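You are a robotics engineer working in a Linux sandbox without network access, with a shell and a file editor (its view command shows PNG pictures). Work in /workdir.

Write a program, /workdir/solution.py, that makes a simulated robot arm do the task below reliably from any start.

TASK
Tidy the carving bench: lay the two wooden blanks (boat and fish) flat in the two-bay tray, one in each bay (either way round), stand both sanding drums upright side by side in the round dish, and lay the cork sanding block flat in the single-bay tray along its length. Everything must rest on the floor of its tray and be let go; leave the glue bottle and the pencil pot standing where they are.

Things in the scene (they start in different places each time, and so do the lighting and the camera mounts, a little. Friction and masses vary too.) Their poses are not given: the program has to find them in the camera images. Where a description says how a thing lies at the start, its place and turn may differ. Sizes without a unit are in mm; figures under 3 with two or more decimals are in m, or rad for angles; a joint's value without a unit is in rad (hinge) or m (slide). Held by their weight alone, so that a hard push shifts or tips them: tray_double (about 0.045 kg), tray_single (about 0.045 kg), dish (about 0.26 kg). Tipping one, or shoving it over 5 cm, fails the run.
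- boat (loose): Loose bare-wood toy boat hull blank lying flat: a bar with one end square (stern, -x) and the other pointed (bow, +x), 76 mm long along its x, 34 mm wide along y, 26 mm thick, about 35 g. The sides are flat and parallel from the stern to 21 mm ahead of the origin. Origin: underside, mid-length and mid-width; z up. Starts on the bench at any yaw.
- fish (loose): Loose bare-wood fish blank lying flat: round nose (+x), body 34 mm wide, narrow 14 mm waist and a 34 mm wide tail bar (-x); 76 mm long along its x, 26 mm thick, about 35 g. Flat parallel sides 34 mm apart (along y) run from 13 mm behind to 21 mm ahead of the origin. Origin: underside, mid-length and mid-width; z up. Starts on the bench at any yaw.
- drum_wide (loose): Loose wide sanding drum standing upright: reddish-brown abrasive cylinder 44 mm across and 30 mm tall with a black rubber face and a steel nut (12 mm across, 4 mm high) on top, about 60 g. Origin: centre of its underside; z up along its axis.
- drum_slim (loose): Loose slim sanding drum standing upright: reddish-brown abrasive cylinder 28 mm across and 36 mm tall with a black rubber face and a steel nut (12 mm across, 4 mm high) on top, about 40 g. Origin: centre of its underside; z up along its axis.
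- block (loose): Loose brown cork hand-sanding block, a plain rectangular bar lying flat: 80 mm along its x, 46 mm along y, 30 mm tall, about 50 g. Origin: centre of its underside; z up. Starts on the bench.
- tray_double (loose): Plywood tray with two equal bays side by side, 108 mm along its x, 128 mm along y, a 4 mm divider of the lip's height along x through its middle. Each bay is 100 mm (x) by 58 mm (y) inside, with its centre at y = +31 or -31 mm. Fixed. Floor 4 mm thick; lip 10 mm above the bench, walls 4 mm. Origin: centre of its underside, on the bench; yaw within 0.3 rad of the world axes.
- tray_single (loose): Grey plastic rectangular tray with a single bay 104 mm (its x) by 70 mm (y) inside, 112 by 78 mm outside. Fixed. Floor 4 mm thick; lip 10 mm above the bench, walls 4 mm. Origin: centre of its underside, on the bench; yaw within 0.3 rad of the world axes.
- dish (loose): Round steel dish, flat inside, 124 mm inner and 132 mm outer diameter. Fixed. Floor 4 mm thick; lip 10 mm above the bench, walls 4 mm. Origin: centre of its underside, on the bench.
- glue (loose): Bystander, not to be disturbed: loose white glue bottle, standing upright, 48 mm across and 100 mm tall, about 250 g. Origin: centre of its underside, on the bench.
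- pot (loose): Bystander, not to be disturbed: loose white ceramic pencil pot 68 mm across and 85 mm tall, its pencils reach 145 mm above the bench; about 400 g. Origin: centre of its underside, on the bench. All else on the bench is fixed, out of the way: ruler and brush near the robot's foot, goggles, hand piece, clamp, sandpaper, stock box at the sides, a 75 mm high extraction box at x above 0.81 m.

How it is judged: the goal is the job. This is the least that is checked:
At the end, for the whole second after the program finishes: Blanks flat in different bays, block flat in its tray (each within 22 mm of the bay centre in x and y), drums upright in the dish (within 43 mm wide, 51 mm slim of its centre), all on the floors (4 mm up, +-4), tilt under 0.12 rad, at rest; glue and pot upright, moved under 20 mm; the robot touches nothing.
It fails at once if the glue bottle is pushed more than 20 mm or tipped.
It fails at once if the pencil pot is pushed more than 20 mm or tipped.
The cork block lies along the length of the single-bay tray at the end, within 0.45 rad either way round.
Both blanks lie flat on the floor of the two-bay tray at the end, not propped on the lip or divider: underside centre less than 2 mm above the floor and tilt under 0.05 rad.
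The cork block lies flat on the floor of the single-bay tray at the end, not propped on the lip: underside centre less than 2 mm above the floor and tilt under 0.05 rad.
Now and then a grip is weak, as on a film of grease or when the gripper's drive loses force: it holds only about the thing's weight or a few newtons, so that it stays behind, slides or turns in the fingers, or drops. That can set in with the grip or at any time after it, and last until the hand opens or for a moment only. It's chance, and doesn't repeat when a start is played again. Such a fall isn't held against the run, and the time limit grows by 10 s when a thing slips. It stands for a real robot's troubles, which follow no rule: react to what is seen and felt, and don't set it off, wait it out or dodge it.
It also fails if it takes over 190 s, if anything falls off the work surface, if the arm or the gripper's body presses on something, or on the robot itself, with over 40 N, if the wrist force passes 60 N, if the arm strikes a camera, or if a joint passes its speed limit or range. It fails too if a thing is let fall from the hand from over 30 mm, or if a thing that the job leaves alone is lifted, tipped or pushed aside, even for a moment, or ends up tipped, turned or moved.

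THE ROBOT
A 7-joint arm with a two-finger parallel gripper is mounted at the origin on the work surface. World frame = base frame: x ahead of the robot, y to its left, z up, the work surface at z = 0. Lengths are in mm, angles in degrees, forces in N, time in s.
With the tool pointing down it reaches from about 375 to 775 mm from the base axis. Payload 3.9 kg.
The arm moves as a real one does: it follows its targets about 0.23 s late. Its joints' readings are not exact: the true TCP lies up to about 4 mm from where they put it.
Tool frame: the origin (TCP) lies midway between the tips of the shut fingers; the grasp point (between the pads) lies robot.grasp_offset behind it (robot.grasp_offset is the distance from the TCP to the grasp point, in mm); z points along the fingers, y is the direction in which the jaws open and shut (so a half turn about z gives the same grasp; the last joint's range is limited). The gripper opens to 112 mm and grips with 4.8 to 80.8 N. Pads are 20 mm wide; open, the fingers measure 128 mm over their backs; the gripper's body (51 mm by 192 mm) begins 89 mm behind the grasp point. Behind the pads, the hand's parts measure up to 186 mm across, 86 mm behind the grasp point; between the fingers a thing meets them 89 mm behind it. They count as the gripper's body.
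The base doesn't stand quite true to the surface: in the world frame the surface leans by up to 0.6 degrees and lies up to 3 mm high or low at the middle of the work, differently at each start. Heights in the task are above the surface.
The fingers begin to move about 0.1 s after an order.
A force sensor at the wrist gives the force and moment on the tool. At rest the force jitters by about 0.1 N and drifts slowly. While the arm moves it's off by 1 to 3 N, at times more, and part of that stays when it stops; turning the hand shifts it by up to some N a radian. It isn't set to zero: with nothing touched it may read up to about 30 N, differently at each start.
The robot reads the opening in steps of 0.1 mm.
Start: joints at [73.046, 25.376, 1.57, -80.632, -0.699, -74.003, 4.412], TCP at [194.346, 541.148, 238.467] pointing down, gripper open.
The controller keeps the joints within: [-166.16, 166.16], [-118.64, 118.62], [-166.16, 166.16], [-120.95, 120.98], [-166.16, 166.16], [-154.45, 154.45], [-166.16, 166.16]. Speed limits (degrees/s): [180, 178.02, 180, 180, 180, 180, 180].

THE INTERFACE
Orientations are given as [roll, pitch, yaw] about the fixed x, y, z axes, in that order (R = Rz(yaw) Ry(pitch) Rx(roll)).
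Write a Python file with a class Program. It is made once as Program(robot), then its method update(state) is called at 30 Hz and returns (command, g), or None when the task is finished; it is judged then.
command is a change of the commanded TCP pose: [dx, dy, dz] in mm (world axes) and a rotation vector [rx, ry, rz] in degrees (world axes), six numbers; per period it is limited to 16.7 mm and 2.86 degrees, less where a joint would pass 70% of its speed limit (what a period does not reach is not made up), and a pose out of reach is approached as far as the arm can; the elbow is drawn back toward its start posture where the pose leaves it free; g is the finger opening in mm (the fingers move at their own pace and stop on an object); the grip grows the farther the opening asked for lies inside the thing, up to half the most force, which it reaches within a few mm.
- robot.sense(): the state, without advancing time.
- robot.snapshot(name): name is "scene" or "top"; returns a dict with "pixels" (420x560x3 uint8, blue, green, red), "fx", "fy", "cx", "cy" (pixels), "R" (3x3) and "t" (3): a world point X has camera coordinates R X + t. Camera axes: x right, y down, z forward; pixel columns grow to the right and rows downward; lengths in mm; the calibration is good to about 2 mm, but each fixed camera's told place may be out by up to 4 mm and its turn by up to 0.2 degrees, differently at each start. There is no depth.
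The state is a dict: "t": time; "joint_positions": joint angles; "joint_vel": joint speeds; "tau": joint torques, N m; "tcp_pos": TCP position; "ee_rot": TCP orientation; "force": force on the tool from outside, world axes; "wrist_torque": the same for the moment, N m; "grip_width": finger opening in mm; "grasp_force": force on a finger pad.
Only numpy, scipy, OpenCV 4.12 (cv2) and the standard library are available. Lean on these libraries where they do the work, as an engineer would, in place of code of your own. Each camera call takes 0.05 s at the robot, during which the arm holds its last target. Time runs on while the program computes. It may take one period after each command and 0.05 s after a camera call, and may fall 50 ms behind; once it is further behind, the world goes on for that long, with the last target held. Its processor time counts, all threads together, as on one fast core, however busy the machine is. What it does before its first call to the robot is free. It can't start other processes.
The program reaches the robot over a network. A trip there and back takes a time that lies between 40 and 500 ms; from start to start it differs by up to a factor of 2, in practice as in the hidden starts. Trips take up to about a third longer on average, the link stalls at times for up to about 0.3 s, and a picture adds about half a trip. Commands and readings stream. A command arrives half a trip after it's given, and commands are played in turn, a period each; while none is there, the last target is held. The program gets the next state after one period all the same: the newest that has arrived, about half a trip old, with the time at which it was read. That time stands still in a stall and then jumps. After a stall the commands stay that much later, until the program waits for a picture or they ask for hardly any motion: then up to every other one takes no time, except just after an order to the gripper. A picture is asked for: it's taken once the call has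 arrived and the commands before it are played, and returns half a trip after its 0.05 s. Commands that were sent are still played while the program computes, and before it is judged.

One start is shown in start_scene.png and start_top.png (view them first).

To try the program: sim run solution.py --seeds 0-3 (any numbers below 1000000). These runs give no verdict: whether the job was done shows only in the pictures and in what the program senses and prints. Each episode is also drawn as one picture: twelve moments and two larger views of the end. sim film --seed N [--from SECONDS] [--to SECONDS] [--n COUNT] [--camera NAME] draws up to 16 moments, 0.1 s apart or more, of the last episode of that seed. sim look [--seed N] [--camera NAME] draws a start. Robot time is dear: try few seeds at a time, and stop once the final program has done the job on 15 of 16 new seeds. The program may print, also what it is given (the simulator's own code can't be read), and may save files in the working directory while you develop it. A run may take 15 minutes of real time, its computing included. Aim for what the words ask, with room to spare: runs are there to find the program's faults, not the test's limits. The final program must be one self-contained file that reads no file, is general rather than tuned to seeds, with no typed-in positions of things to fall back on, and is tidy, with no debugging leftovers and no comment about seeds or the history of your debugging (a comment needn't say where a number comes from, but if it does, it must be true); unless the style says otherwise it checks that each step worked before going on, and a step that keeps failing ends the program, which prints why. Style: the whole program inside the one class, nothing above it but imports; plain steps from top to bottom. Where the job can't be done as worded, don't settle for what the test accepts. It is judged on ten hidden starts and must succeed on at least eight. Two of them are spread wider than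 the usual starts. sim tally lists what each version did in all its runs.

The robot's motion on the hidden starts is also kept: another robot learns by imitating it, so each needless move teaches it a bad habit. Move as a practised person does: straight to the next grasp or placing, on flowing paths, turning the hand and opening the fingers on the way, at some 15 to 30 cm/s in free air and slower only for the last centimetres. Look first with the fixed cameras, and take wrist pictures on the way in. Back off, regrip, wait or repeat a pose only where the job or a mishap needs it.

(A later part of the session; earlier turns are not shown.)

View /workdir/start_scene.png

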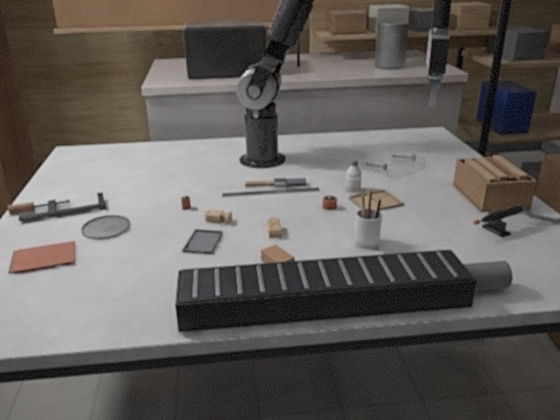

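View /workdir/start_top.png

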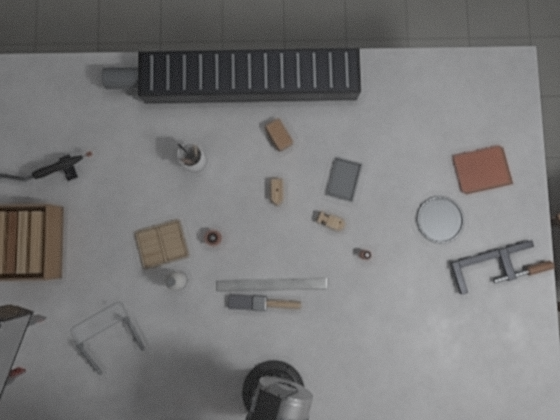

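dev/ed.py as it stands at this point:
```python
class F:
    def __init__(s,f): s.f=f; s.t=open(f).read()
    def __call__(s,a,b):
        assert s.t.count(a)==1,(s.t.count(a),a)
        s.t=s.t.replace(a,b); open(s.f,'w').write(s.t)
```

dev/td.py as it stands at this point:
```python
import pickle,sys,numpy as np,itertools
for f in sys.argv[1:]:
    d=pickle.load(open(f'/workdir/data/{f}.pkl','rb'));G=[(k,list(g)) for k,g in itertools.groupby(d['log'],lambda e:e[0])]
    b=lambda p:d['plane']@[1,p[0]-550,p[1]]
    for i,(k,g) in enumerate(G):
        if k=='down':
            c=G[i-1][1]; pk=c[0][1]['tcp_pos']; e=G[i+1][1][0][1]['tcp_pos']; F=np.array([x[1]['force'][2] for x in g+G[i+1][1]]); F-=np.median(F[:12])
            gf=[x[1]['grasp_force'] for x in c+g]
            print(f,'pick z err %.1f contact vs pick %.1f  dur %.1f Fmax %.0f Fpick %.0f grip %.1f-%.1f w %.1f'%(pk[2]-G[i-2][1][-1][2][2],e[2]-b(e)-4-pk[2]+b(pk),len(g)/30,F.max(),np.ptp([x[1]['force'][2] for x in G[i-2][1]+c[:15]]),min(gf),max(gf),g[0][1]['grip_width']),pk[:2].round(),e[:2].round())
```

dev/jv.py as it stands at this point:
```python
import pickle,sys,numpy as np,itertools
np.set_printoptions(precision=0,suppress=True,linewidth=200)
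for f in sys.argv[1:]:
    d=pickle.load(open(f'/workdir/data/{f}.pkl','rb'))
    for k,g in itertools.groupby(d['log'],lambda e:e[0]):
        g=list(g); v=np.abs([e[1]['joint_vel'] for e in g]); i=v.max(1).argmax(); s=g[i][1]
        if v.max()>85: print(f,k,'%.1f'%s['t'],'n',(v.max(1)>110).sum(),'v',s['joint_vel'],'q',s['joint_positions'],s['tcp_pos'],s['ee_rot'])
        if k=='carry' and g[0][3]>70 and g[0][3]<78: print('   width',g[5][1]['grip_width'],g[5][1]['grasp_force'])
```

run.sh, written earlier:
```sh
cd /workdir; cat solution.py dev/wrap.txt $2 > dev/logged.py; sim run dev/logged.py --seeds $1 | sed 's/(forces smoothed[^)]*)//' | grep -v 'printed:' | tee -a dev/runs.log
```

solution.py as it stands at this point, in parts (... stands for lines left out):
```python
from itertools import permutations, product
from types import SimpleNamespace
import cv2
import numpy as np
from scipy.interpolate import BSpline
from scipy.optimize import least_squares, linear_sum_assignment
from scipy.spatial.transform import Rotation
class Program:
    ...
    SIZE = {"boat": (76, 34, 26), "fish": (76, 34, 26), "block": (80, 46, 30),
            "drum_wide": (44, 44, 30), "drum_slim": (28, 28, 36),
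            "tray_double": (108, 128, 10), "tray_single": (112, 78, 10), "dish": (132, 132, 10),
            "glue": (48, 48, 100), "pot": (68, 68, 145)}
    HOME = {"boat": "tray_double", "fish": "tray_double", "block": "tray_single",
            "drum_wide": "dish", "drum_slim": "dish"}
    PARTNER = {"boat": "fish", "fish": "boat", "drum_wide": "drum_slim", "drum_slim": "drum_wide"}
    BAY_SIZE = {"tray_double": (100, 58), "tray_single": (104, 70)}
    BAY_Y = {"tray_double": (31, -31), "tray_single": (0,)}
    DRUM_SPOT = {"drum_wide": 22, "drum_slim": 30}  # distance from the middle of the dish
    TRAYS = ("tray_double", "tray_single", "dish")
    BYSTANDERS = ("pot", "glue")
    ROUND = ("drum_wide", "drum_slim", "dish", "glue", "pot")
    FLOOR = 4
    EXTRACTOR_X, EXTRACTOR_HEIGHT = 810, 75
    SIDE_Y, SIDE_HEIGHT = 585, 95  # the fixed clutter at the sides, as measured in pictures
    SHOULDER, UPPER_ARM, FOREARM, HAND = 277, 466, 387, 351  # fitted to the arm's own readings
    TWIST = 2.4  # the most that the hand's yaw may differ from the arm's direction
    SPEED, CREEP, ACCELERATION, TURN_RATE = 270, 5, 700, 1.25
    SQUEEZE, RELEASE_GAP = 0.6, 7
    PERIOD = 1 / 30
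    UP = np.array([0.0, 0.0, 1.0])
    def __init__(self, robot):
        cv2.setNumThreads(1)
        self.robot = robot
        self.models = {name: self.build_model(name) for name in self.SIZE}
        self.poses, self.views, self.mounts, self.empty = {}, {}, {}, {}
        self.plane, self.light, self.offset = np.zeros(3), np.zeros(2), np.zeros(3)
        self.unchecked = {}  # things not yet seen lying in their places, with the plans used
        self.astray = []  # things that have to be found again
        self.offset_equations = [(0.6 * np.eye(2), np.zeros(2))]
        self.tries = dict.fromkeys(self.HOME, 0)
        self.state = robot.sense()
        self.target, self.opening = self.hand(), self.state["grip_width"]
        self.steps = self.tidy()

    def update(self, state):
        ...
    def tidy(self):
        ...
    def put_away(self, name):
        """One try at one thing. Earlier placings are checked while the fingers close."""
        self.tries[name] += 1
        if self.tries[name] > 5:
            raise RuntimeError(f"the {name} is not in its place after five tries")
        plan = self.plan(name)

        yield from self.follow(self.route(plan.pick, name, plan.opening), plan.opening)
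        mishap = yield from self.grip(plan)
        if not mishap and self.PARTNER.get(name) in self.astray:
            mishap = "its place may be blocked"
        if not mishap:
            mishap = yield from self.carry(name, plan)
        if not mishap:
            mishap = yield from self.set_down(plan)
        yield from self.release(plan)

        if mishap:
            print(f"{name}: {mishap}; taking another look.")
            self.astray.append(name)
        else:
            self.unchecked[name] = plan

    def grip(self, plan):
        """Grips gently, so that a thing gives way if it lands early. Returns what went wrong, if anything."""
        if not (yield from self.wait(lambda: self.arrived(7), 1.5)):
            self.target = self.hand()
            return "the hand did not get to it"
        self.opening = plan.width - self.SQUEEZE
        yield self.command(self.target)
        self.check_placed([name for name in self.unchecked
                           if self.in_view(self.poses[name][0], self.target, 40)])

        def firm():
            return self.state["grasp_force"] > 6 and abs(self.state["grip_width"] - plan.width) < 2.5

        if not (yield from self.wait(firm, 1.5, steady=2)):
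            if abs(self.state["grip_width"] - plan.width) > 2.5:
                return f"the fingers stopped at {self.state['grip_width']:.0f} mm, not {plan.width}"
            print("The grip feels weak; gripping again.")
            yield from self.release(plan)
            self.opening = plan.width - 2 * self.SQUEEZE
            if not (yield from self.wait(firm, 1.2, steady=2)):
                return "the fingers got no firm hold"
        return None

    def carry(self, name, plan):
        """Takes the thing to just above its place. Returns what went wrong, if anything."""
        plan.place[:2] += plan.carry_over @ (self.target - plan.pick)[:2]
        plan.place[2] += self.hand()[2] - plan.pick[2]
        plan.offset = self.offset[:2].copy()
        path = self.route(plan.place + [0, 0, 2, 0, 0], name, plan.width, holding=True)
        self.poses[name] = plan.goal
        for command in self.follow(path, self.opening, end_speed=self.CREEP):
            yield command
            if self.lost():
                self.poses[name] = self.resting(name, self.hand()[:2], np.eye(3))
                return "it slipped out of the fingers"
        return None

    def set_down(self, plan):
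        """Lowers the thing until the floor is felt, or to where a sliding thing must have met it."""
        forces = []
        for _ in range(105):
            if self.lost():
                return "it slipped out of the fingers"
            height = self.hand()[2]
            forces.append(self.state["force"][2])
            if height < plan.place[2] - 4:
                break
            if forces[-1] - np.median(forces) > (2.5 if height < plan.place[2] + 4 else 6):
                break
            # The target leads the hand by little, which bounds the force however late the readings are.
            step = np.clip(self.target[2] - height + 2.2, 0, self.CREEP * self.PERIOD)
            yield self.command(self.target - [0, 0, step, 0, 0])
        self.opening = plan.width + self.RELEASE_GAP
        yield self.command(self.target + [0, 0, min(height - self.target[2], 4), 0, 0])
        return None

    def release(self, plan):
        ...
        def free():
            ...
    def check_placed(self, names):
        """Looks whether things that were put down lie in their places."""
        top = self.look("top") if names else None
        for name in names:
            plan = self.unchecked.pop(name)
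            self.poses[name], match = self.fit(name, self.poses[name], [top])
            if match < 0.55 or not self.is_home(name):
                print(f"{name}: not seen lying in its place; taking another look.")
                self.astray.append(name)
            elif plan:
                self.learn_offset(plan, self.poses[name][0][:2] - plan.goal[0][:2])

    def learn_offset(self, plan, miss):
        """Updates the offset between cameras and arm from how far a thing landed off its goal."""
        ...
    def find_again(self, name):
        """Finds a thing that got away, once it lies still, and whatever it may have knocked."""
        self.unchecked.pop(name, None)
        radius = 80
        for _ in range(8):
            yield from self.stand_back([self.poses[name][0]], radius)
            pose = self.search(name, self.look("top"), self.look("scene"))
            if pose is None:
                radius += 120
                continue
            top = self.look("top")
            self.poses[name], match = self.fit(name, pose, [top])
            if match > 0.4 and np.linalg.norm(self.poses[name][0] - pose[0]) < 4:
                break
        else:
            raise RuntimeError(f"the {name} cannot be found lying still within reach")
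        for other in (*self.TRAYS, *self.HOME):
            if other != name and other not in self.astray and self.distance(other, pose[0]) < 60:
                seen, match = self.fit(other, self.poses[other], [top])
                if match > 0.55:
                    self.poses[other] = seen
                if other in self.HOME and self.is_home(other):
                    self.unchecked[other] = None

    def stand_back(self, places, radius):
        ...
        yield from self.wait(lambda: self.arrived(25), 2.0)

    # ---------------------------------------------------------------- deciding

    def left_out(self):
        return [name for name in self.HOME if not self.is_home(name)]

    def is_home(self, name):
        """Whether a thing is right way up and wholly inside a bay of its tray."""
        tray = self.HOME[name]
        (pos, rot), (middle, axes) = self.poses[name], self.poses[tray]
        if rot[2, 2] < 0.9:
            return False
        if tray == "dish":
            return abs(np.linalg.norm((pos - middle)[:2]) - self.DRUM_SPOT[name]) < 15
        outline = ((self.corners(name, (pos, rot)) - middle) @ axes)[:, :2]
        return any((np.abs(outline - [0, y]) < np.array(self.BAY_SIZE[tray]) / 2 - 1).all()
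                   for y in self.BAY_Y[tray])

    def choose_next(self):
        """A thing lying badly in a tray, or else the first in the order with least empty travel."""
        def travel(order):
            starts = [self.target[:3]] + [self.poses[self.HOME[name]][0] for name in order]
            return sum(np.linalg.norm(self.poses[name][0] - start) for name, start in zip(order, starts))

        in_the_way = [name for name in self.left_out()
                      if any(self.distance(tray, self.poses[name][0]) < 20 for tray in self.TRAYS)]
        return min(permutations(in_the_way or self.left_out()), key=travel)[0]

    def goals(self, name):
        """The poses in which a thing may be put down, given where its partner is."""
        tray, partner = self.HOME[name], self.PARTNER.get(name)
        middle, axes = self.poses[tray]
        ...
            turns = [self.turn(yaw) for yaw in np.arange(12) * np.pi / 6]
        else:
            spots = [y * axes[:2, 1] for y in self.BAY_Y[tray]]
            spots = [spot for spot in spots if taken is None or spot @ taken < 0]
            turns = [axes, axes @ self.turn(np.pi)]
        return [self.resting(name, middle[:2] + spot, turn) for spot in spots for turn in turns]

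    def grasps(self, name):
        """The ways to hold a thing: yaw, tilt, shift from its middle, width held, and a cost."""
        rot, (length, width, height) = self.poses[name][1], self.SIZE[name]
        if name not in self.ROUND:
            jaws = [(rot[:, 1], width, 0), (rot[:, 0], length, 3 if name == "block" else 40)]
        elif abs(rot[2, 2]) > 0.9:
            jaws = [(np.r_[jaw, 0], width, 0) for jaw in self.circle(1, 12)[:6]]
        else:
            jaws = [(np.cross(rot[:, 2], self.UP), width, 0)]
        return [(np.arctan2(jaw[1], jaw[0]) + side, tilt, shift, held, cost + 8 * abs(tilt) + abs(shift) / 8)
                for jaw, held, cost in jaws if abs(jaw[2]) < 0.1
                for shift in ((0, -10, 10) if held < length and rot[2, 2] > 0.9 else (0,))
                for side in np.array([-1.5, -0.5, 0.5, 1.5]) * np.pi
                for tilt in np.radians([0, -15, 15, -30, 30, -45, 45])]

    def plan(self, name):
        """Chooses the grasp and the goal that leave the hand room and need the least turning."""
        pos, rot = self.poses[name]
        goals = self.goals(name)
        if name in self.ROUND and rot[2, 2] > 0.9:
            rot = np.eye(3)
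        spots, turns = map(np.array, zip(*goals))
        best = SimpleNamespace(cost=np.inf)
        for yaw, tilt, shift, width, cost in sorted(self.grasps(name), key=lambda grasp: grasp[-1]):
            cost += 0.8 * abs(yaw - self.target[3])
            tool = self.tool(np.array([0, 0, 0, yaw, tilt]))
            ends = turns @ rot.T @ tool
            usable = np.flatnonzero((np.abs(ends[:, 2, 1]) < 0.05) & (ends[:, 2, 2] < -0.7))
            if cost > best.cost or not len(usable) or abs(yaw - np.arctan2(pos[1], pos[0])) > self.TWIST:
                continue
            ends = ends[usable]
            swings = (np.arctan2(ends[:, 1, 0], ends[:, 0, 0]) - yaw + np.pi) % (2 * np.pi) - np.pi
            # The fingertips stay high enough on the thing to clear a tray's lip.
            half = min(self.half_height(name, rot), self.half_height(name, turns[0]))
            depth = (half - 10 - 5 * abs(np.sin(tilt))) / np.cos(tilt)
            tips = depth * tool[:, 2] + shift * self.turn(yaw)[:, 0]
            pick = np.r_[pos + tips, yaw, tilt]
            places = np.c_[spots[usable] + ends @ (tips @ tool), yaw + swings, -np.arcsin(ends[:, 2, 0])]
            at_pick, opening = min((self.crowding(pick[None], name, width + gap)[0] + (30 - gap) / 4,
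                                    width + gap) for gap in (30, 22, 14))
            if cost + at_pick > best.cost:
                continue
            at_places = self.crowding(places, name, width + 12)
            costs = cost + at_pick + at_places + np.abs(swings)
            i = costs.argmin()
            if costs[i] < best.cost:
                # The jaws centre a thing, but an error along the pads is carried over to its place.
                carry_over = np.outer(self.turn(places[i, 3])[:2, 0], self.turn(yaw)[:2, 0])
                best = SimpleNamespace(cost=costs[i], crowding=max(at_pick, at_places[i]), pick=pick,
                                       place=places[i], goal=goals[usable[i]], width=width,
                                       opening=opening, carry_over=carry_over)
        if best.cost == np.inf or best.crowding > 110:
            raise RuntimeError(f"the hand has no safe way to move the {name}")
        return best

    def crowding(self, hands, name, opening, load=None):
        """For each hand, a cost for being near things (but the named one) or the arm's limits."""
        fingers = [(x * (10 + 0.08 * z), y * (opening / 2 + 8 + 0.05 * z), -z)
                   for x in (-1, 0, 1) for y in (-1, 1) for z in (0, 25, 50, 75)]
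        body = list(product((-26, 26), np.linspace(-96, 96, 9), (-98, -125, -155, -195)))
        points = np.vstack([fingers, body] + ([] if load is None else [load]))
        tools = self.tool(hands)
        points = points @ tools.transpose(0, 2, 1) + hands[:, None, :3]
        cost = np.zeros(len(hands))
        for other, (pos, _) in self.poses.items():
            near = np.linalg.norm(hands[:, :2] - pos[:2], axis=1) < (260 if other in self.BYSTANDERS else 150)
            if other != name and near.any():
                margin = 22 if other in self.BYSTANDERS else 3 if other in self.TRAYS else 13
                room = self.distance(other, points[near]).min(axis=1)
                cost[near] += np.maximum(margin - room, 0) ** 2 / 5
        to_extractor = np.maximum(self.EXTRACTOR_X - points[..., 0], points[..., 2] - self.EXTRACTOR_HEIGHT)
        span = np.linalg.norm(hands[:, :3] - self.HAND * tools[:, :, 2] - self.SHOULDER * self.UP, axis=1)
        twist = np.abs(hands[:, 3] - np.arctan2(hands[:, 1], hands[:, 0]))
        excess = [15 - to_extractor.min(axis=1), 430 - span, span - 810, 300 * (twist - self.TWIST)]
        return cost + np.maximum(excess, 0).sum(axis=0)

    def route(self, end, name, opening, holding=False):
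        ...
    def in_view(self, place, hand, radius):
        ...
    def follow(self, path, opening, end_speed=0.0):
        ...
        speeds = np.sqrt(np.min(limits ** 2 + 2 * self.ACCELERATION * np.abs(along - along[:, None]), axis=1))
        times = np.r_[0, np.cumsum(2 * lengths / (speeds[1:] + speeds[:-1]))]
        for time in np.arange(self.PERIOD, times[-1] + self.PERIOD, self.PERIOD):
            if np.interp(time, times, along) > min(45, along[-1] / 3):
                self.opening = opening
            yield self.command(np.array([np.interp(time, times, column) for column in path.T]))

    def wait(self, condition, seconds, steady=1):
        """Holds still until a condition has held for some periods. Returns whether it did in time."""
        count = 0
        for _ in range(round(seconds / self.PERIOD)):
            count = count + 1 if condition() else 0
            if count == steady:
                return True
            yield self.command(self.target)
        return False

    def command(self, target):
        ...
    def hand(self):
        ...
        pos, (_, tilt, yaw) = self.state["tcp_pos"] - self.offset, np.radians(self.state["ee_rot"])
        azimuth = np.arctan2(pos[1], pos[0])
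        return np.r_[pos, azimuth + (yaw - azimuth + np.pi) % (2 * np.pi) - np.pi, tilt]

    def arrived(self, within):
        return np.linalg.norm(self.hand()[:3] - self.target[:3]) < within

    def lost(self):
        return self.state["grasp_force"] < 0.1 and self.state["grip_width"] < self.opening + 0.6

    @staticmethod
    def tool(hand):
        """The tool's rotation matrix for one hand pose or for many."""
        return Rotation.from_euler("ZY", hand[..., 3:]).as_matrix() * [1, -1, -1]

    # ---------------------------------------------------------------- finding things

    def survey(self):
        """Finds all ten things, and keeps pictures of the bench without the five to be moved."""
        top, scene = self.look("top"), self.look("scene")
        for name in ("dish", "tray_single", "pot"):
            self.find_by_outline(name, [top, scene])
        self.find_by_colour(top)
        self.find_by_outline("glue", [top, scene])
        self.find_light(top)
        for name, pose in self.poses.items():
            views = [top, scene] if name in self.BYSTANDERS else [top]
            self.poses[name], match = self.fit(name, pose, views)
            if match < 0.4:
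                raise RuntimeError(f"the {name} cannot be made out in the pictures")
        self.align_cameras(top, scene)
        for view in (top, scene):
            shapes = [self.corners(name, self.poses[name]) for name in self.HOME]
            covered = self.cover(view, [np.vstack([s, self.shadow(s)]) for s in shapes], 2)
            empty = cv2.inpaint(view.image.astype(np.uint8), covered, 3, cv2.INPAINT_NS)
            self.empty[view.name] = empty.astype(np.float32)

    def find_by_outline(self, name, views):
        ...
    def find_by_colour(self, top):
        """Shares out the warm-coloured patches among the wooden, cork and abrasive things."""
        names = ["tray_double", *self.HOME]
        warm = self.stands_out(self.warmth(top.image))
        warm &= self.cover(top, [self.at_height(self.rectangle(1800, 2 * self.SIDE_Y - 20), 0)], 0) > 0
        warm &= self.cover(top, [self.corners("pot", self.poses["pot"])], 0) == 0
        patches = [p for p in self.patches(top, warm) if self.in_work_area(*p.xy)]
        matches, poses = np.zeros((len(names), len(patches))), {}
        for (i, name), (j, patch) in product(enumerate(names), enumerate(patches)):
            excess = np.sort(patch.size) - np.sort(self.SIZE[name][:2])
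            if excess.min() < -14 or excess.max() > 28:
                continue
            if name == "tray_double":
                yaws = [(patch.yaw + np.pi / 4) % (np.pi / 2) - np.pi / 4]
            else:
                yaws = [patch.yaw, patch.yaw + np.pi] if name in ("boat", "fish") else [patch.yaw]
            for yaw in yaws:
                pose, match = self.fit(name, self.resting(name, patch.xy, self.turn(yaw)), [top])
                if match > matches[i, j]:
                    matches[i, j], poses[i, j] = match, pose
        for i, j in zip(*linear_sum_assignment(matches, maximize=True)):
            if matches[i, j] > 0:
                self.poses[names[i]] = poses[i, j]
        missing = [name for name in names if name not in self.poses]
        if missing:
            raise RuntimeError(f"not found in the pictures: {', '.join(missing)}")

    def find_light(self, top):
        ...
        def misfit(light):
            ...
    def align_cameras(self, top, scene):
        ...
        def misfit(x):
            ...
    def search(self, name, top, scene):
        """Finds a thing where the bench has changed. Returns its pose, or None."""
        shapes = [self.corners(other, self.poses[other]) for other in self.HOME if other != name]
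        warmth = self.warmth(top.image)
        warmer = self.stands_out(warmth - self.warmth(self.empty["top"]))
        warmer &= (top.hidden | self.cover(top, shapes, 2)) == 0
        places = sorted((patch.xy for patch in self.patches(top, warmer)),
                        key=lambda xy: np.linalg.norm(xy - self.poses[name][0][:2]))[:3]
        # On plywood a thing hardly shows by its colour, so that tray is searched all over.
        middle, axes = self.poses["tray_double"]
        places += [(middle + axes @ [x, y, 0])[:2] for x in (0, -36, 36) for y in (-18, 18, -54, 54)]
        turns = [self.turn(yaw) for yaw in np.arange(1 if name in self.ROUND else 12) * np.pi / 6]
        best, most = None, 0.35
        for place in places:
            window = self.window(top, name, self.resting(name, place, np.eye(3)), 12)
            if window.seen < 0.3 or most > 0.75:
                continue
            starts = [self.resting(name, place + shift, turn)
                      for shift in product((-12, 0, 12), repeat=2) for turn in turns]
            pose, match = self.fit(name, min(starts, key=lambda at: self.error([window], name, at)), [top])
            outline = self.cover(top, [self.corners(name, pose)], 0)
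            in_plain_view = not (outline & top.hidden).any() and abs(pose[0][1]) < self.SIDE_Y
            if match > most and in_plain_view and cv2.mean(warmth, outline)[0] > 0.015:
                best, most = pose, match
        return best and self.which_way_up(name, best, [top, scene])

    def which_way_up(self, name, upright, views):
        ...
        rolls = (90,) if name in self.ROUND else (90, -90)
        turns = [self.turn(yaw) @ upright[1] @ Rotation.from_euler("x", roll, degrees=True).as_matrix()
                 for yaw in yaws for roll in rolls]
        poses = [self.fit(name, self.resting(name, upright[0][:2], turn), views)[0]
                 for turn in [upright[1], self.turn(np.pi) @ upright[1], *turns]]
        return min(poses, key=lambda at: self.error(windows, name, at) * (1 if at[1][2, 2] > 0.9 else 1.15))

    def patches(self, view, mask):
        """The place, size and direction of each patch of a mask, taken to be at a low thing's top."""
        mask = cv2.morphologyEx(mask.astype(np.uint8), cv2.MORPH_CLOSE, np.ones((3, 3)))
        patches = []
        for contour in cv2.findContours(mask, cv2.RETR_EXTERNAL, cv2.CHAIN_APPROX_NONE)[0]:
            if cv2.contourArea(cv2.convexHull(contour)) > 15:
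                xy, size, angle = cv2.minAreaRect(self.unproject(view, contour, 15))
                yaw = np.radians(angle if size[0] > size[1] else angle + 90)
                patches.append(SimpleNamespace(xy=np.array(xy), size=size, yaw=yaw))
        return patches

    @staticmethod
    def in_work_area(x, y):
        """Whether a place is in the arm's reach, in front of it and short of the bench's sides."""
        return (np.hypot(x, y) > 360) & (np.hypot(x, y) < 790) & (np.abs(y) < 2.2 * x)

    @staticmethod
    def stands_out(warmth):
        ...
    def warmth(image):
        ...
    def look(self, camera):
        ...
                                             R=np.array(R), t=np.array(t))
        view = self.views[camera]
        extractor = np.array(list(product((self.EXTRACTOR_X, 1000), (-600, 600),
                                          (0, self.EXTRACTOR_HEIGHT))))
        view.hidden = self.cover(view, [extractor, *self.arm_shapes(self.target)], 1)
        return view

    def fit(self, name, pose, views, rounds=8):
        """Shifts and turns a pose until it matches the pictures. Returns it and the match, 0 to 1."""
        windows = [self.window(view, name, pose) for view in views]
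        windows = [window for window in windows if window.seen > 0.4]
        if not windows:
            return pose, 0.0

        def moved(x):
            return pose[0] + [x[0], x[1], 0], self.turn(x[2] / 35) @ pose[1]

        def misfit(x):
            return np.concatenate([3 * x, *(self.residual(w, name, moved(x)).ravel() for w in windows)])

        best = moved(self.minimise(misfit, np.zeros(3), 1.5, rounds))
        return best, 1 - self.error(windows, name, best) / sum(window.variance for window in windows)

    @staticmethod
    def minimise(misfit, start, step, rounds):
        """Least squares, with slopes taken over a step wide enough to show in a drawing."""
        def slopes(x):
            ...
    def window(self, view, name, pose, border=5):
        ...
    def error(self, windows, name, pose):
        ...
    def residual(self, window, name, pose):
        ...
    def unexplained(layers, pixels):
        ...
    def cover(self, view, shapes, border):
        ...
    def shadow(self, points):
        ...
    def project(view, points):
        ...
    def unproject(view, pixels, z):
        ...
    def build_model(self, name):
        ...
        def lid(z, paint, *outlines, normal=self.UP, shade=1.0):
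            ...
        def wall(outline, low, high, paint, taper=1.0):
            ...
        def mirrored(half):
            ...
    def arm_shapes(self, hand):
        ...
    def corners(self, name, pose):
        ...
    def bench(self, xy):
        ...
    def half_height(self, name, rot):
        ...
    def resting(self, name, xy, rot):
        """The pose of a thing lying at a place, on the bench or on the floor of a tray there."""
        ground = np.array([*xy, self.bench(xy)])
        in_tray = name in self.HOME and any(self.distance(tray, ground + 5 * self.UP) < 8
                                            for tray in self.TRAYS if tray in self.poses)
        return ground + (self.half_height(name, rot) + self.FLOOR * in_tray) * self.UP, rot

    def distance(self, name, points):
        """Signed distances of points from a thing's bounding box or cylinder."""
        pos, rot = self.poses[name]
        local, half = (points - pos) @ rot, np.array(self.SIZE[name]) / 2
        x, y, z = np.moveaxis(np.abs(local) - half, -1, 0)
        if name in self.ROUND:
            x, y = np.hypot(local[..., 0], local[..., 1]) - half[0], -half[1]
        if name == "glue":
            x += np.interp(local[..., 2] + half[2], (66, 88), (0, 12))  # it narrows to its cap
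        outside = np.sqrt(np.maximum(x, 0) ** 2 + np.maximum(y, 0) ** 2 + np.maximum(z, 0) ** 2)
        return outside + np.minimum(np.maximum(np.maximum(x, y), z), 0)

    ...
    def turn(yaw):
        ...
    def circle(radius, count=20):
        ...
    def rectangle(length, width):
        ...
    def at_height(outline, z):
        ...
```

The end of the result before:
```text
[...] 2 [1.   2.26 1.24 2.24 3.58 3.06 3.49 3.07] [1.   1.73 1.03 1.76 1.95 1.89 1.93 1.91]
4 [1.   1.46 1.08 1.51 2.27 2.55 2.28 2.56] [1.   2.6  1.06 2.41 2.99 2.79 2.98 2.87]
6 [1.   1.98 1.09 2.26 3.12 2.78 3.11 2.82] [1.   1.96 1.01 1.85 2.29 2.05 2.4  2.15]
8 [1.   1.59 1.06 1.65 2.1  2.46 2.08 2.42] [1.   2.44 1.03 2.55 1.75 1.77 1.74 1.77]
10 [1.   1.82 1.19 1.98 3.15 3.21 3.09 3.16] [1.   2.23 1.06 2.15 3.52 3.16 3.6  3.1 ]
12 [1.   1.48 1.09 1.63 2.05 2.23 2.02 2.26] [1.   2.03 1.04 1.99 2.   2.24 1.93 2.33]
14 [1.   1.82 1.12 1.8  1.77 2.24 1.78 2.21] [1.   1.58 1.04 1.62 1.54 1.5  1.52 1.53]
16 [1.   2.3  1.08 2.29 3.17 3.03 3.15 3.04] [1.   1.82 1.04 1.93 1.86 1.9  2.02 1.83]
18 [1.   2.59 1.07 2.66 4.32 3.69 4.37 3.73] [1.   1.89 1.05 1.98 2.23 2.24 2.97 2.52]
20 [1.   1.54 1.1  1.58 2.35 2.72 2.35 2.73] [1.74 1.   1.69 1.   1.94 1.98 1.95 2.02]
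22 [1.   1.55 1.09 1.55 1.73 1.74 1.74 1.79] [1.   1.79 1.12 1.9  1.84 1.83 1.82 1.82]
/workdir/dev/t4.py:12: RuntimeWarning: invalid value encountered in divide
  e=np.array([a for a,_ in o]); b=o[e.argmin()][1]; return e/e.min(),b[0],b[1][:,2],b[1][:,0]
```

```bash
cd /workdir; python3 - <<'E'
import sys; sys.path.insert(0,'dev')
from ed import F
r=F('solution.py')
def between(a,b,new):
    i=r.t.index(a); j=r.t.index(b,i); r(r.t[i:j],new)
r('''        self.find_light(top)
''','''        self.find_light(top)
        self.find_by_colour(top)  # with shadows drawn, a blank's two ends can be told apart
''')
r('''        names = ["tray_double", *self.HOME]
''','''        names = ["tray_double", *self.HOME]
        self.poses = {name: pose for name, pose in self.poses.items() if name not in names}
''')
between("            pose, match = self.fit(name, min(starts","    def patches(",'''            start = min(starts, key=lambda pose: self.error([window], name, pose))
            pose, match = self.fit_twice(name, start, [top])
            warm = cv2.mean(warmth, self.cover(top, [self.corners(name, pose)], 0))[0] > 0.015
            if match > most and warm and self.window(top, name, pose).seen > 0.75:
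                best, most = pose, match
        return best and self.which_way_up(name, best, [top, scene])

    def which_way_up(self, name, upright, views):
        """Tries a thing in each way it can lie. The less likely ways must match clearly better."""
        def doubt(pose):
            face = pose[1][:, 2]
            if face[2] < -0.9:
                return 1.015 if name in self.rolled else 1.08
            return 1 if face[2] > 0.9 or face @ self.poses[name][1][:, 2] > 0.7 else 1.08

        if name in self.ROUND:
            ways = [(0, 0), *product([90], range(0, 360, 45))]
        else:
            ways = [(0, 0), (90, 0)] if name == "block" else list(product((0, 90, 180, 270), (0, 180)))
        turns = upright[1] @ Rotation.from_euler("xz", ways, degrees=True).as_matrix()
        poses = [self.fit_twice(name, self.resting(name, upright[0][:2], turn), views)[0] for turn in turns]
        windows = [self.window(view, name, upright, 7) for view in views]
        windows = [window for window in windows if window.seen > 0.4]
        return min(poses, key=lambda pose: doubt(pose) * self.error(windows, name, pose))

''')
r('''        places = sorted((patch.xy for patch in self.patches(top, warmer)),
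                        key=lambda xy: np.linalg.norm(xy - self.poses[name][0][:2]))[:3]
''','''        places = [patch.xy for patch in self.patches(top, warmer) if abs(patch.xy[1]) < self.SIDE_Y]
        places = sorted(places, key=lambda xy: np.linalg.norm(xy - self.poses[name][0][:2]))[:3]
''')
r('''    @staticmethod
    def minimise''','''    def fit_twice(self, name, pose, views):
        """A fit from a rough start: the second pass looks at the pixels around the first one's result."""
        return self.fit(name, self.fit(name, pose, views)[0], views)

    @staticmethod
    def minimise''')
r("views, rounds=8)","views)"); r("1.5, rounds))","1.5, 8))")
r('''        self.offset_equations = [''','''        self.rolled = set()  # things that fell over and were turned back
        self.offset_equations = [''')
r('''            self.astray.append(name)
        else:
            self.unchecked[name] = plan
''','''            self.astray.append(name)
        elif fallen_over:
            self.rolled.add(name)
            self.astray.append(name)
        else:
            self.unchecked[name] = plan
''')
r('''        if self.tries[name] > 5:
            raise RuntimeError(f"the {name} is not in its place after five tries")
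        plan = self.plan(name)
''','''        if self.tries[name] > 6:
            raise RuntimeError(f"the {name} is not in its place after six tries")
        plan, fallen_over = self.plan(name), not self.is_upright(name)
''')
r('''        if rot[2, 2] < 0.9:
            return False''','''        if not self.is_upright(name):
            return False''')
r('''    def is_home(self''','''    def is_upright(self, name):
        return self.poses[name][1][2, 2] > 0.9

    def is_home(self''')
r("held < length and rot[2, 2] > 0.9","held < length and self.is_upright(name)")
r('''        goals = self.goals(name)
        if name in self.ROUND and rot[2, 2] > 0.9:''','''        goals = self.goals(name) if self.is_upright(name) else self.righted(name)
        if name in self.ROUND and self.is_upright(name):''')
r('''    def grasps(self''','''    def righted(self, name):
        """The poses of a fallen thing after a quarter turn towards upright, where it lies."""
        pos, rot = self.poses[name]
        axis = rot[:, 0] if rot[2, 2] < -0.9 else np.cross(rot[:, 2], self.UP)
        rolled = Rotation.from_rotvec(np.pi / 2 * axis).as_matrix() @ rot
        return [self.resting(name, pos[:2], self.turn(yaw) @ rolled) for yaw in np.linspace(-1.5, 1.5, 7)]

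    def grasps(self''')
r('''        in_the_way = [name for name in self.left_out()
                      if any(self.distance(tray, self.poses[name][0]) < 20 for tray in self.TRAYS)]
''','''        in_the_way = [name for name in self.left_out() if self.on_tray(self.poses[name][0][:2])]
''')
between("        ground = np.array([*xy","    def distance(",'''        floor = self.FLOOR if name in self.HOME and self.on_tray(xy) else 0
        return np.array([*xy, self.bench(xy) + floor + self.half_height(name, rot)]), rot

    def on_tray(self, xy):
        point = np.array([*xy, self.bench(xy) + self.FLOOR])
        return any(self.distance(tray, point) < 10 for tray in self.TRAYS if tray in self.poses)

''')
r('''            # The fingertips stay high enough on the thing to clear a tray's lip.
            half = min(self.half_height(name, rot), self.half_height(name, turns[0]))
            depth = (half - 10 - 5 * abs(np.sin(tilt))) / np.cos(tilt)
''','''            depth = (below_middle - 5 * abs(np.sin(tilt))) / np.cos(tilt)
''')
r('''        best = SimpleNamespace(cost=np.inf)
''','''        # The fingertips stay high enough on the thing to clear a tray's lip.
        tip_height = 13 if self.on_tray(pos[:2]) and self.is_upright(name) else 10.5
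        below_middle = min(self.half_height(name, rot), self.half_height(name, turns[0])) - tip_height
        best = SimpleNamespace(cost=np.inf)
''')
r('''            jaws = [(rot[:, 1], width, 0), (rot[:, 0], length, 3 if name == "block" else 40)]
''','''            jaws = [(rot[:, 1], width, 0), (rot[:, 0], length - 0.7, 40)]  # the tip sinks into the pad
''')
r('''        if name not in self.ROUND:
            jaws''','''        if name == "block":
            jaws = [(rot[:, 1], width, 0), (rot[:, 0], length, 3)]
        elif name not in self.ROUND:
            jaws''')
r("held < length and self","length - held > 30 and self")
r("(length, width, height) = self.poses","(length, width, _) = self.poses")
r('''        to_extractor = np.maximum(self.EXTRACTOR_X - points[..., 0], points[..., 2] - self.EXTRACTOR_HEIGHT)
''','''        x, y, z = points.T
        to_extractor = np.maximum(self.EXTRACTOR_X - x, z - self.EXTRACTOR_HEIGHT).min(axis=0)
        to_sides = np.maximum(self.SIDE_Y - np.abs(y), z - self.SIDE_HEIGHT).min(axis=0)
''')
r("15 - to_extractor.min(axis=1),","15 - to_extractor, 12 - to_sides,")
r('''        if not (yield from self.wait(lambda: self.arrived(7), 1.5)):
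            self.target = self.hand()
            return "the hand did not get to it"
''','''        yield from self.wait(lambda: self.arrived(7) or self.pressing(), 1.5)
        if self.pressing() or not self.arrived(7):
            return "the hand did not get to it"
''')
r('''    def lost(self''','''    def pressing(self):
        return self.state["force"][2] - self.free_force > 15

    def lost(self''')
r('''        self.steps = self.tidy()''','''        self.free_force = self.state["force"][2]
        self.steps = self.tidy()''')
r('''                    self.unchecked[other] = None
''','''                    self.unchecked[other] = None
        yield from self.make_up_drift()
''')
r('''    def wait(self''','''    def make_up_drift(self):
        """With the arm at rest in free air, makes up any motion that its limits have cut short."""
        yield from self.wait(lambda: np.abs(self.state["joint_vel"]).max() < 2, 1.0, steady=3)
        actual = Rotation.from_euler("xyz", self.state["ee_rot"], degrees=True)
        turn = (Rotation.from_matrix(self.tool(self.target)) * actual.inv()).as_rotvec(degrees=True)
        drift = np.r_[(self.target - self.hand())[:3], turn]
        if not self.arrived(4) or np.linalg.norm(turn) > 1.5:
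            for _ in range(15):
                yield (drift / 15).tolist(), float(self.opening)

    def wait(self''')
r("height + 2.2,","height + 2.6,")
r("[0, 0, 2, 0, 0]","[0, 0, 1.5, 0, 0]")
E
bash dev/run.sh 7-14 | tee /tmp/o; python3 dev/td.py $(grep -o 'END r[0-9]*' /tmp/o | cut -c5-); python3 dev/jv.py $(grep -o 'END r[0-9]*' /tmp/o | cut -c5-)
```

```text
seed 7: ran (46.68 s, 1.68 s of it while the program computed)
  peaks : {'wrist_N': 17.94, 'joint_speed': 0.31}
    9.7 plan boat cost 19.0 crowd 14.0 w 34 o 64 [ 384.7 -208.1   12.    38.4   15. ] [697.2  74.2  17.2 -15.9  15. ]
    drum_slim: not seen lying in its place; taking another look.
      astray drum_slim 41.4 [-29.6  -3.5  17. ] 0.41
      search drum_slim 41.4 (array([512.2, 277.9,  24.1]), array([0., 0., 1.]))
    The bench is tidy.
    END r609417596 boat [ -5.1 -30.1] 4d m0.86 | fish [-0.8 33.8] 1d m0.77 | block [0.  2.8] 0d m0.90 | drum_wide r19 m0.88 | drum_slim r27 m0.72
seed 8: ran (46.43 s, 1.32 s of it while the program computed)
  peaks : {'wrist_N': 22.85, 'joint_speed': 0.41}
    The bench is tidy.
    END r606815499 boat [  2.5 -31.4] 1d m0.88 | fish [ 3.2 29.9] 1d m0.83 | block [-2.  -2.2] -1d m0.84 | drum_wide r21 m0.85 | drum_slim r30 m0.95
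seed 9: ran (41.22 s, 1.34 s of it while the program computed)
  peaks : {'wrist_N': 12.07, 'joint_speed': 0.27}
      miss [1.1 1.3] match 0.63 off [-1.1 -0.4]
      miss [4.2 1.7] match 0.90 off [-3.6 -3. ]
    The bench is tidy.
    END r604362881 boat [  1.6 -29.4] -4d m0.81 | fish [ 1.7 32.8] 1d m0.86 | block [ 1.  -3.8] -1d m0.88 | drum_wide r17 m0.91 | drum_slim r30 m0.83
seed 10: ran (43.79 s, 1.38 s of it while the program computed)
  peaks : {'wrist_N': 11.99, 'joint_speed': 0.42}
      miss [-2.5  4.1] match 0.91 off [ 1.8 -3. ]
      miss [-3.4  5.9] match 0.73 off [-0.2 -4.7]
      miss [4.5 1.9] match 0.88 off [-2.3 -6.6]
    The bench is tidy.
    END r604479471 boat [  0.5 -26.8] 1d m0.80 | fish [-2. 39.] 1d m0.77 | block [5.4 1.6] -0d m0.91 | drum_wide r23 m0.91 | drum_slim r32 m0.91
seed 11: ran (45.63 s, 1.32 s of it while the program computed)
  peaks : {'wrist_N': 18.71, 'joint_speed': 0.38}
    10.9 plan fish cost 8.2 crowd 0.9 w 34 o 64 [384.3 206.   12.3  43.9  45. ] [501.1 166.8  16.6  -0.4  45. ]
      miss [-5.7 -1.6] match 0.83 off [ 2.6 -1.5]
    25.6 plan block cost 5.0 crowd 0.0 w 80 o 110 [ 633.  -104.1   10.1 -108.5    0. ] [ 428.6 -445.    15.   -79.5   -0. ]
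      miss [-2.5 -4.4] match 0.90 off [3.9 0.4]
    The bench is tidy.
    END r632291781 boat [ -0.7 -32.8] -0d m0.84 | fish [-2.3 31.3] 0d m0.79 | block [1.  0.8] -0d m0.92 | drum_wide r26 m0.92 | drum_slim r24 m0.77
seed 12: ran (36.83 s, 1.18 s of it while the program computed)
  peaks : {'wrist_N': 17.46, 'joint_speed': 0.41}
      miss [ 0.6 -0.1] match 0.62 off [-0.4 -0.1]
      miss [-4.2  0.3] match 0.91 off [ 1.8 -2. ]
    The bench is tidy.
    END r625579580 boat [ 1.2 32.7] -0d m0.73 | fish [  1.  -31.1] 1d m0.85 | block [-3.   2.1] -1d m0.91 | drum_wide r23 m0.90 | drum_slim r30 m0.94
seed 13: ran (42.4 s, 1.28 s of it while the program computed)
  peaks : {'wrist_N': 20.46, 'joint_speed': 0.45}
    9.2 plan block cost 4.2 crowd 0.0 w 80 o 110 [557.3 274.8  11.2 102.    0. ] [663.9 -60.7  15.   93.6  -0. ]
    The bench is tidy.
    END r631721430 boat [  1.  -31.1] 1d m0.88 | fish [ 2.1 33.9] -2d m0.88 | block [4.4 1.9] -1d m0.94 | drum_wide r24 m0.90 | drum_slim r33 m0.95
seed 14: ran (57.08 s, 2.58 s of it while the program computed)
  peaks : {'wrist_N': 22.74, 'joint_speed': 0.46}
    boat: not seen lying in its place; taking another look.
      astray boat 39.7 [-1.6 26.1 12. ] 0.51
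    fish: its place may be blocked; taking another look.
      search fish 42.3 (array([452.6, 199.4,  12.4]), array([0., 0., 1.]))
      search boat 45.2 (array([448.5, 490.9,  16.2]), array([0., 0., 1.]))
    47.3 plan fish cost 4.9 crowd 3.7 w 34 o 64 [452.6 199.4   9.9  60.8   0. ] [446.2 433.6  13.7  -2.4  -0. ]
    The bench is tidy.
    END r641782620 boat [-0.2 26.7] -1d m0.61 | fish [ -2.7 -34.5] -0d m0.71 | block [2.4 2.2] -1d m0.92 | drum_wide r21 m0.85 | drum_slim r27 m0.93
seed 7 drawn, picture: /workdir/pics/film_45_7.png
seed 8 drawn, picture: /workdir/pics/film_45_8.png
seed 9 drawn, picture: /workdir/pics/film_45_9.png
seed 10 drawn, picture: /workdir/pics/film_45_10.png
seed 11 drawn, picture: /workdir/pics/film_45_11.png
seed 12 drawn, picture: /workdir/pics/film_45_12.png
seed 13 drawn, picture: /workdir/pics/film_45_13.png
seed 14 drawn, picture: /workdir/pics/film_45_14.png
8 run
r609417596 pick z err -1.0 contact vs pick -0.9  dur 1.8 Fmax 9 Fpick 2 grip 20.7-21.6 w 33.9 [338. 421.] [705. 137.]
r609417596 pick z err 0.3 contact vs pick 1.2  dur 1.0 Fmax 20 Fpick 4 grip 23.0-23.9 w 33.9 [ 383. -207.] [698.  73.]
r609417596 pick z err 0.1 contact vs pick -0.6  dur 1.8 Fmax 14 Fpick 5 grip 14.4-15.0 w 45.8 [ 515. -214.] [ 608. -362.]
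r609417596 pick z err 0.8 contact vs pick 3.3  dur 0.6 Fmax 7 Fpick 11 grip 11.3-11.5 w 43.6 [ 331. -374.] [558. 277.]
r609417596 pick z err 0.8 contact vs pick 0.8  dur 1.2 Fmax 7 Fpick 4 grip 8.1-12.3 w 27.7 [494.  30.] [508. 276.]
r606815499 pick z err 0.7 contact vs pick -0.3  dur 1.7 Fmax 17 Fpick 9 grip 12.2-12.3 w 43.7 [376. 302.] [546. 187.]
r606815499 pick z err 0.2 contact vs pick -1.0  dur 1.8 Fmax 23 Fpick 24 grip 13.8-16.0 w 33.7 [458. -14.] [ 452. -443.]
r606815499 pick z err 0.3 contact vs pick 0.0  dur 1.7 Fmax 16 Fpick 2 grip 12.2-12.2 w 27.7 [ 458. -243.] [495. 184.]
r606815499 pick z err 0.7 contact vs pick -1.2  dur 1.3 Fmax 19 Fpick 11 grip 19.6-20.5 w 33.8 [461.  76.] [ 454. -505.]
r606815499 pick z err -1.7 contact vs pick 0.8  dur 1.4 Fmax 14 Fpick 7 grip 15.1-15.7 w 45.8 [ 657. -262.] [466. 377.]
r604362881 pick z err 0.7 contact vs pick -1.1  dur 1.0 Fmax 7 Fpick 6 grip 16.6-19.1 w 33.8 [306. 357.] [611. 154.]
r604362881 pick z err 0.7 contact vs pick -1.2  dur 2.0 Fmax 12 Fpick 13 grip 19.0-19.2 w 33.8 [419. 195.] [630.  95.]
r604362881 pick z err 0.4 contact vs pick -0.8  dur 2.0 Fmax 9 Fpick 9 grip 11.7-12.2 w 27.7 [508.  25.] [ 707. -205.]
r604362881 pick z err -1.1 contact vs pick -1.8  dur 2.3 Fmax 8 Fpick 10 grip 12.2-12.7 w 43.7 [ 436. -269.] [ 654. -206.]
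r604362881 pick z err -0.1 contact vs pick -0.8  dur 1.8 Fmax 11 Fpick 2 grip 13.6-14.2 w 45.8 [701. -57.] [511. 459.]
r604479471 pick z err 0.7 contact vs pick -1.5  dur 1.7 Fmax 8 Fpick 8 grip 12.3-13.0 w 43.7 [379. 259.] [528. 273.]
r604479471 pick z err 0.2 contact vs pick -0.7  dur 1.3 Fmax 5 Fpick 2 grip 20.3-20.4 w 33.8 [510.  41.] [ 588. -204.]
r604479471 pick z err 0.5 contact vs pick -1.5  dur 1.8 Fmax 9 Fpick 2 grip 20.0-20.5 w 33.8 [ 450. -228.] [ 611. -266.]
r604479471 pick z err -1.2 contact vs pick -1.6  dur 2.3 Fmax 13 Fpick 4 grip 15.0-16.3 w 45.8 [ 547. -426.] [658. -68.]
r604479471 pick z err 0.7 contact vs pick -1.5  dur 1.9 Fmax 13 Fpick 2 grip 11.9-12.4 w 27.7 [ 479. -102.] [568. 300.]
r632291781 pick z err 0.8 contact vs pick -0.5  dur 1.4 Fmax 20 Fpick 12 grip 11.4-12.4 w 27.7 [449. -93.] [453. 457.]
r632291781 pick z err 0.4 contact vs pick -0.2  dur 1.2 Fmax 13 Fpick 17 grip 17.4-18.0 w 33.8 [384. 206.] [500. 167.]
r632291781 pick z err 0.7 contact vs pick -0.1  dur 1.3 Fmax 18 Fpick 11 grip 18.7-19.0 w 33.8 [490. -33.] [499. 104.]
r632291781 pick z err -0.0 contact vs pick -0.8  dur 1.6 Fmax 9 Fpick 3 grip 13.4-14.7 w 79.8 [ 635. -105.] [ 431. -446.]
r632291781 pick z err 0.5 contact vs pick -0.4  dur 1.4 Fmax 14 Fpick 3 grip 11.0-11.6 w 43.6 [ 428. -234.] [403. 457.]
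r625579580 pick z err -0.2 contact vs pick 0.2  dur 1.6 Fmax 11 Fpick 3 grip 19.8-20.3 w 33.8 [405. 421.] [567. 383.]
r625579580 pick z err 0.9 contact vs pick 0.5  dur 1.2 Fmax 14 Fpick 4 grip 11.9-12.7 w 43.7 [507. 194.] [548. -73.]
r625579580 pick z err 0.8 contact vs pick 0.0  dur 1.3 Fmax 16 Fpick 6 grip 10.3-12.4 w 27.7 [ 429. -162.] [496. -73.]
r625579580 pick z err 0.9 contact vs pick -0.2  dur 1.4 Fmax 12 Fpick 4 grip 10.8-15.8 w 45.8 [693.  20.] [676. 145.]
r625579580 pick z err 1.0 contact vs pick -0.5  dur 1.8 Fmax 13 Fpick 16 grip 20.2-20.3 w 33.8 [539.  40.] [581. 321.]
r631721430 pick z err -0.0 contact vs pick -1.6  dur 2.1 Fmax 10 Fpick 2 grip 22.8-26.7 w 34.0 [310. 319.] [517. 522.]
r631721430 pick z err -2.0 contact vs pick -1.3  dur 2.1 Fmax 19 Fpick 8 grip 14.9-15.8 w 79.8 [556. 274.] [664. -60.]
r631721430 pick z err 0.8 contact vs pick -1.1  dur 2.5 Fmax 12 Fpick 4 grip 11.3-12.1 w 43.6 [ 421. -187.] [ 508. -290.]
r631721430 pick z err 0.7 contact vs pick -1.0  dur 1.2 Fmax 13 Fpick 12 grip 10.7-12.2 w 27.7 [ 323. -322.] [ 455. -292.]
r631721430 pick z err 0.2 contact vs pick 0.2  dur 1.0 Fmax 21 Fpick 3 grip 16.0-19.8 w 33.8 [ 453. -103.] [516. 456.]
r641782620 pick z err 0.8 contact vs pick 0.4  dur 1.1 Fmax 24 Fpick 3 grip 12.0-12.4 w 27.7 [ 350. -255.] [672. -98.]
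r641782620 pick z err 0.0 contact vs pick -1.1  dur 2.2 Fmax 17 Fpick 2 grip 14.3-15.7 w 45.8 [ 414. -448.] [526.  85.]
r641782620 pick z err 0.7 contact vs pick 0.4  dur 1.8 Fmax 18 Fpick 4 grip 11.3-12.4 w 43.7 [ 446. -101.] [ 623. -103.]
r641782620 pick z err 0.5 contact vs pick -2.4  dur 2.3 Fmax 9 Fpick 3 grip 19.4-20.0 w 33.8 [ 434. -230.] [450. 492.]
r641782620 pick z err 0.5 contact vs pick -0.9  dur 1.0 Fmax 6 Fpick 2 grip 19.2-19.7 w 33.8 [454. 196.] [447. 429.]
```

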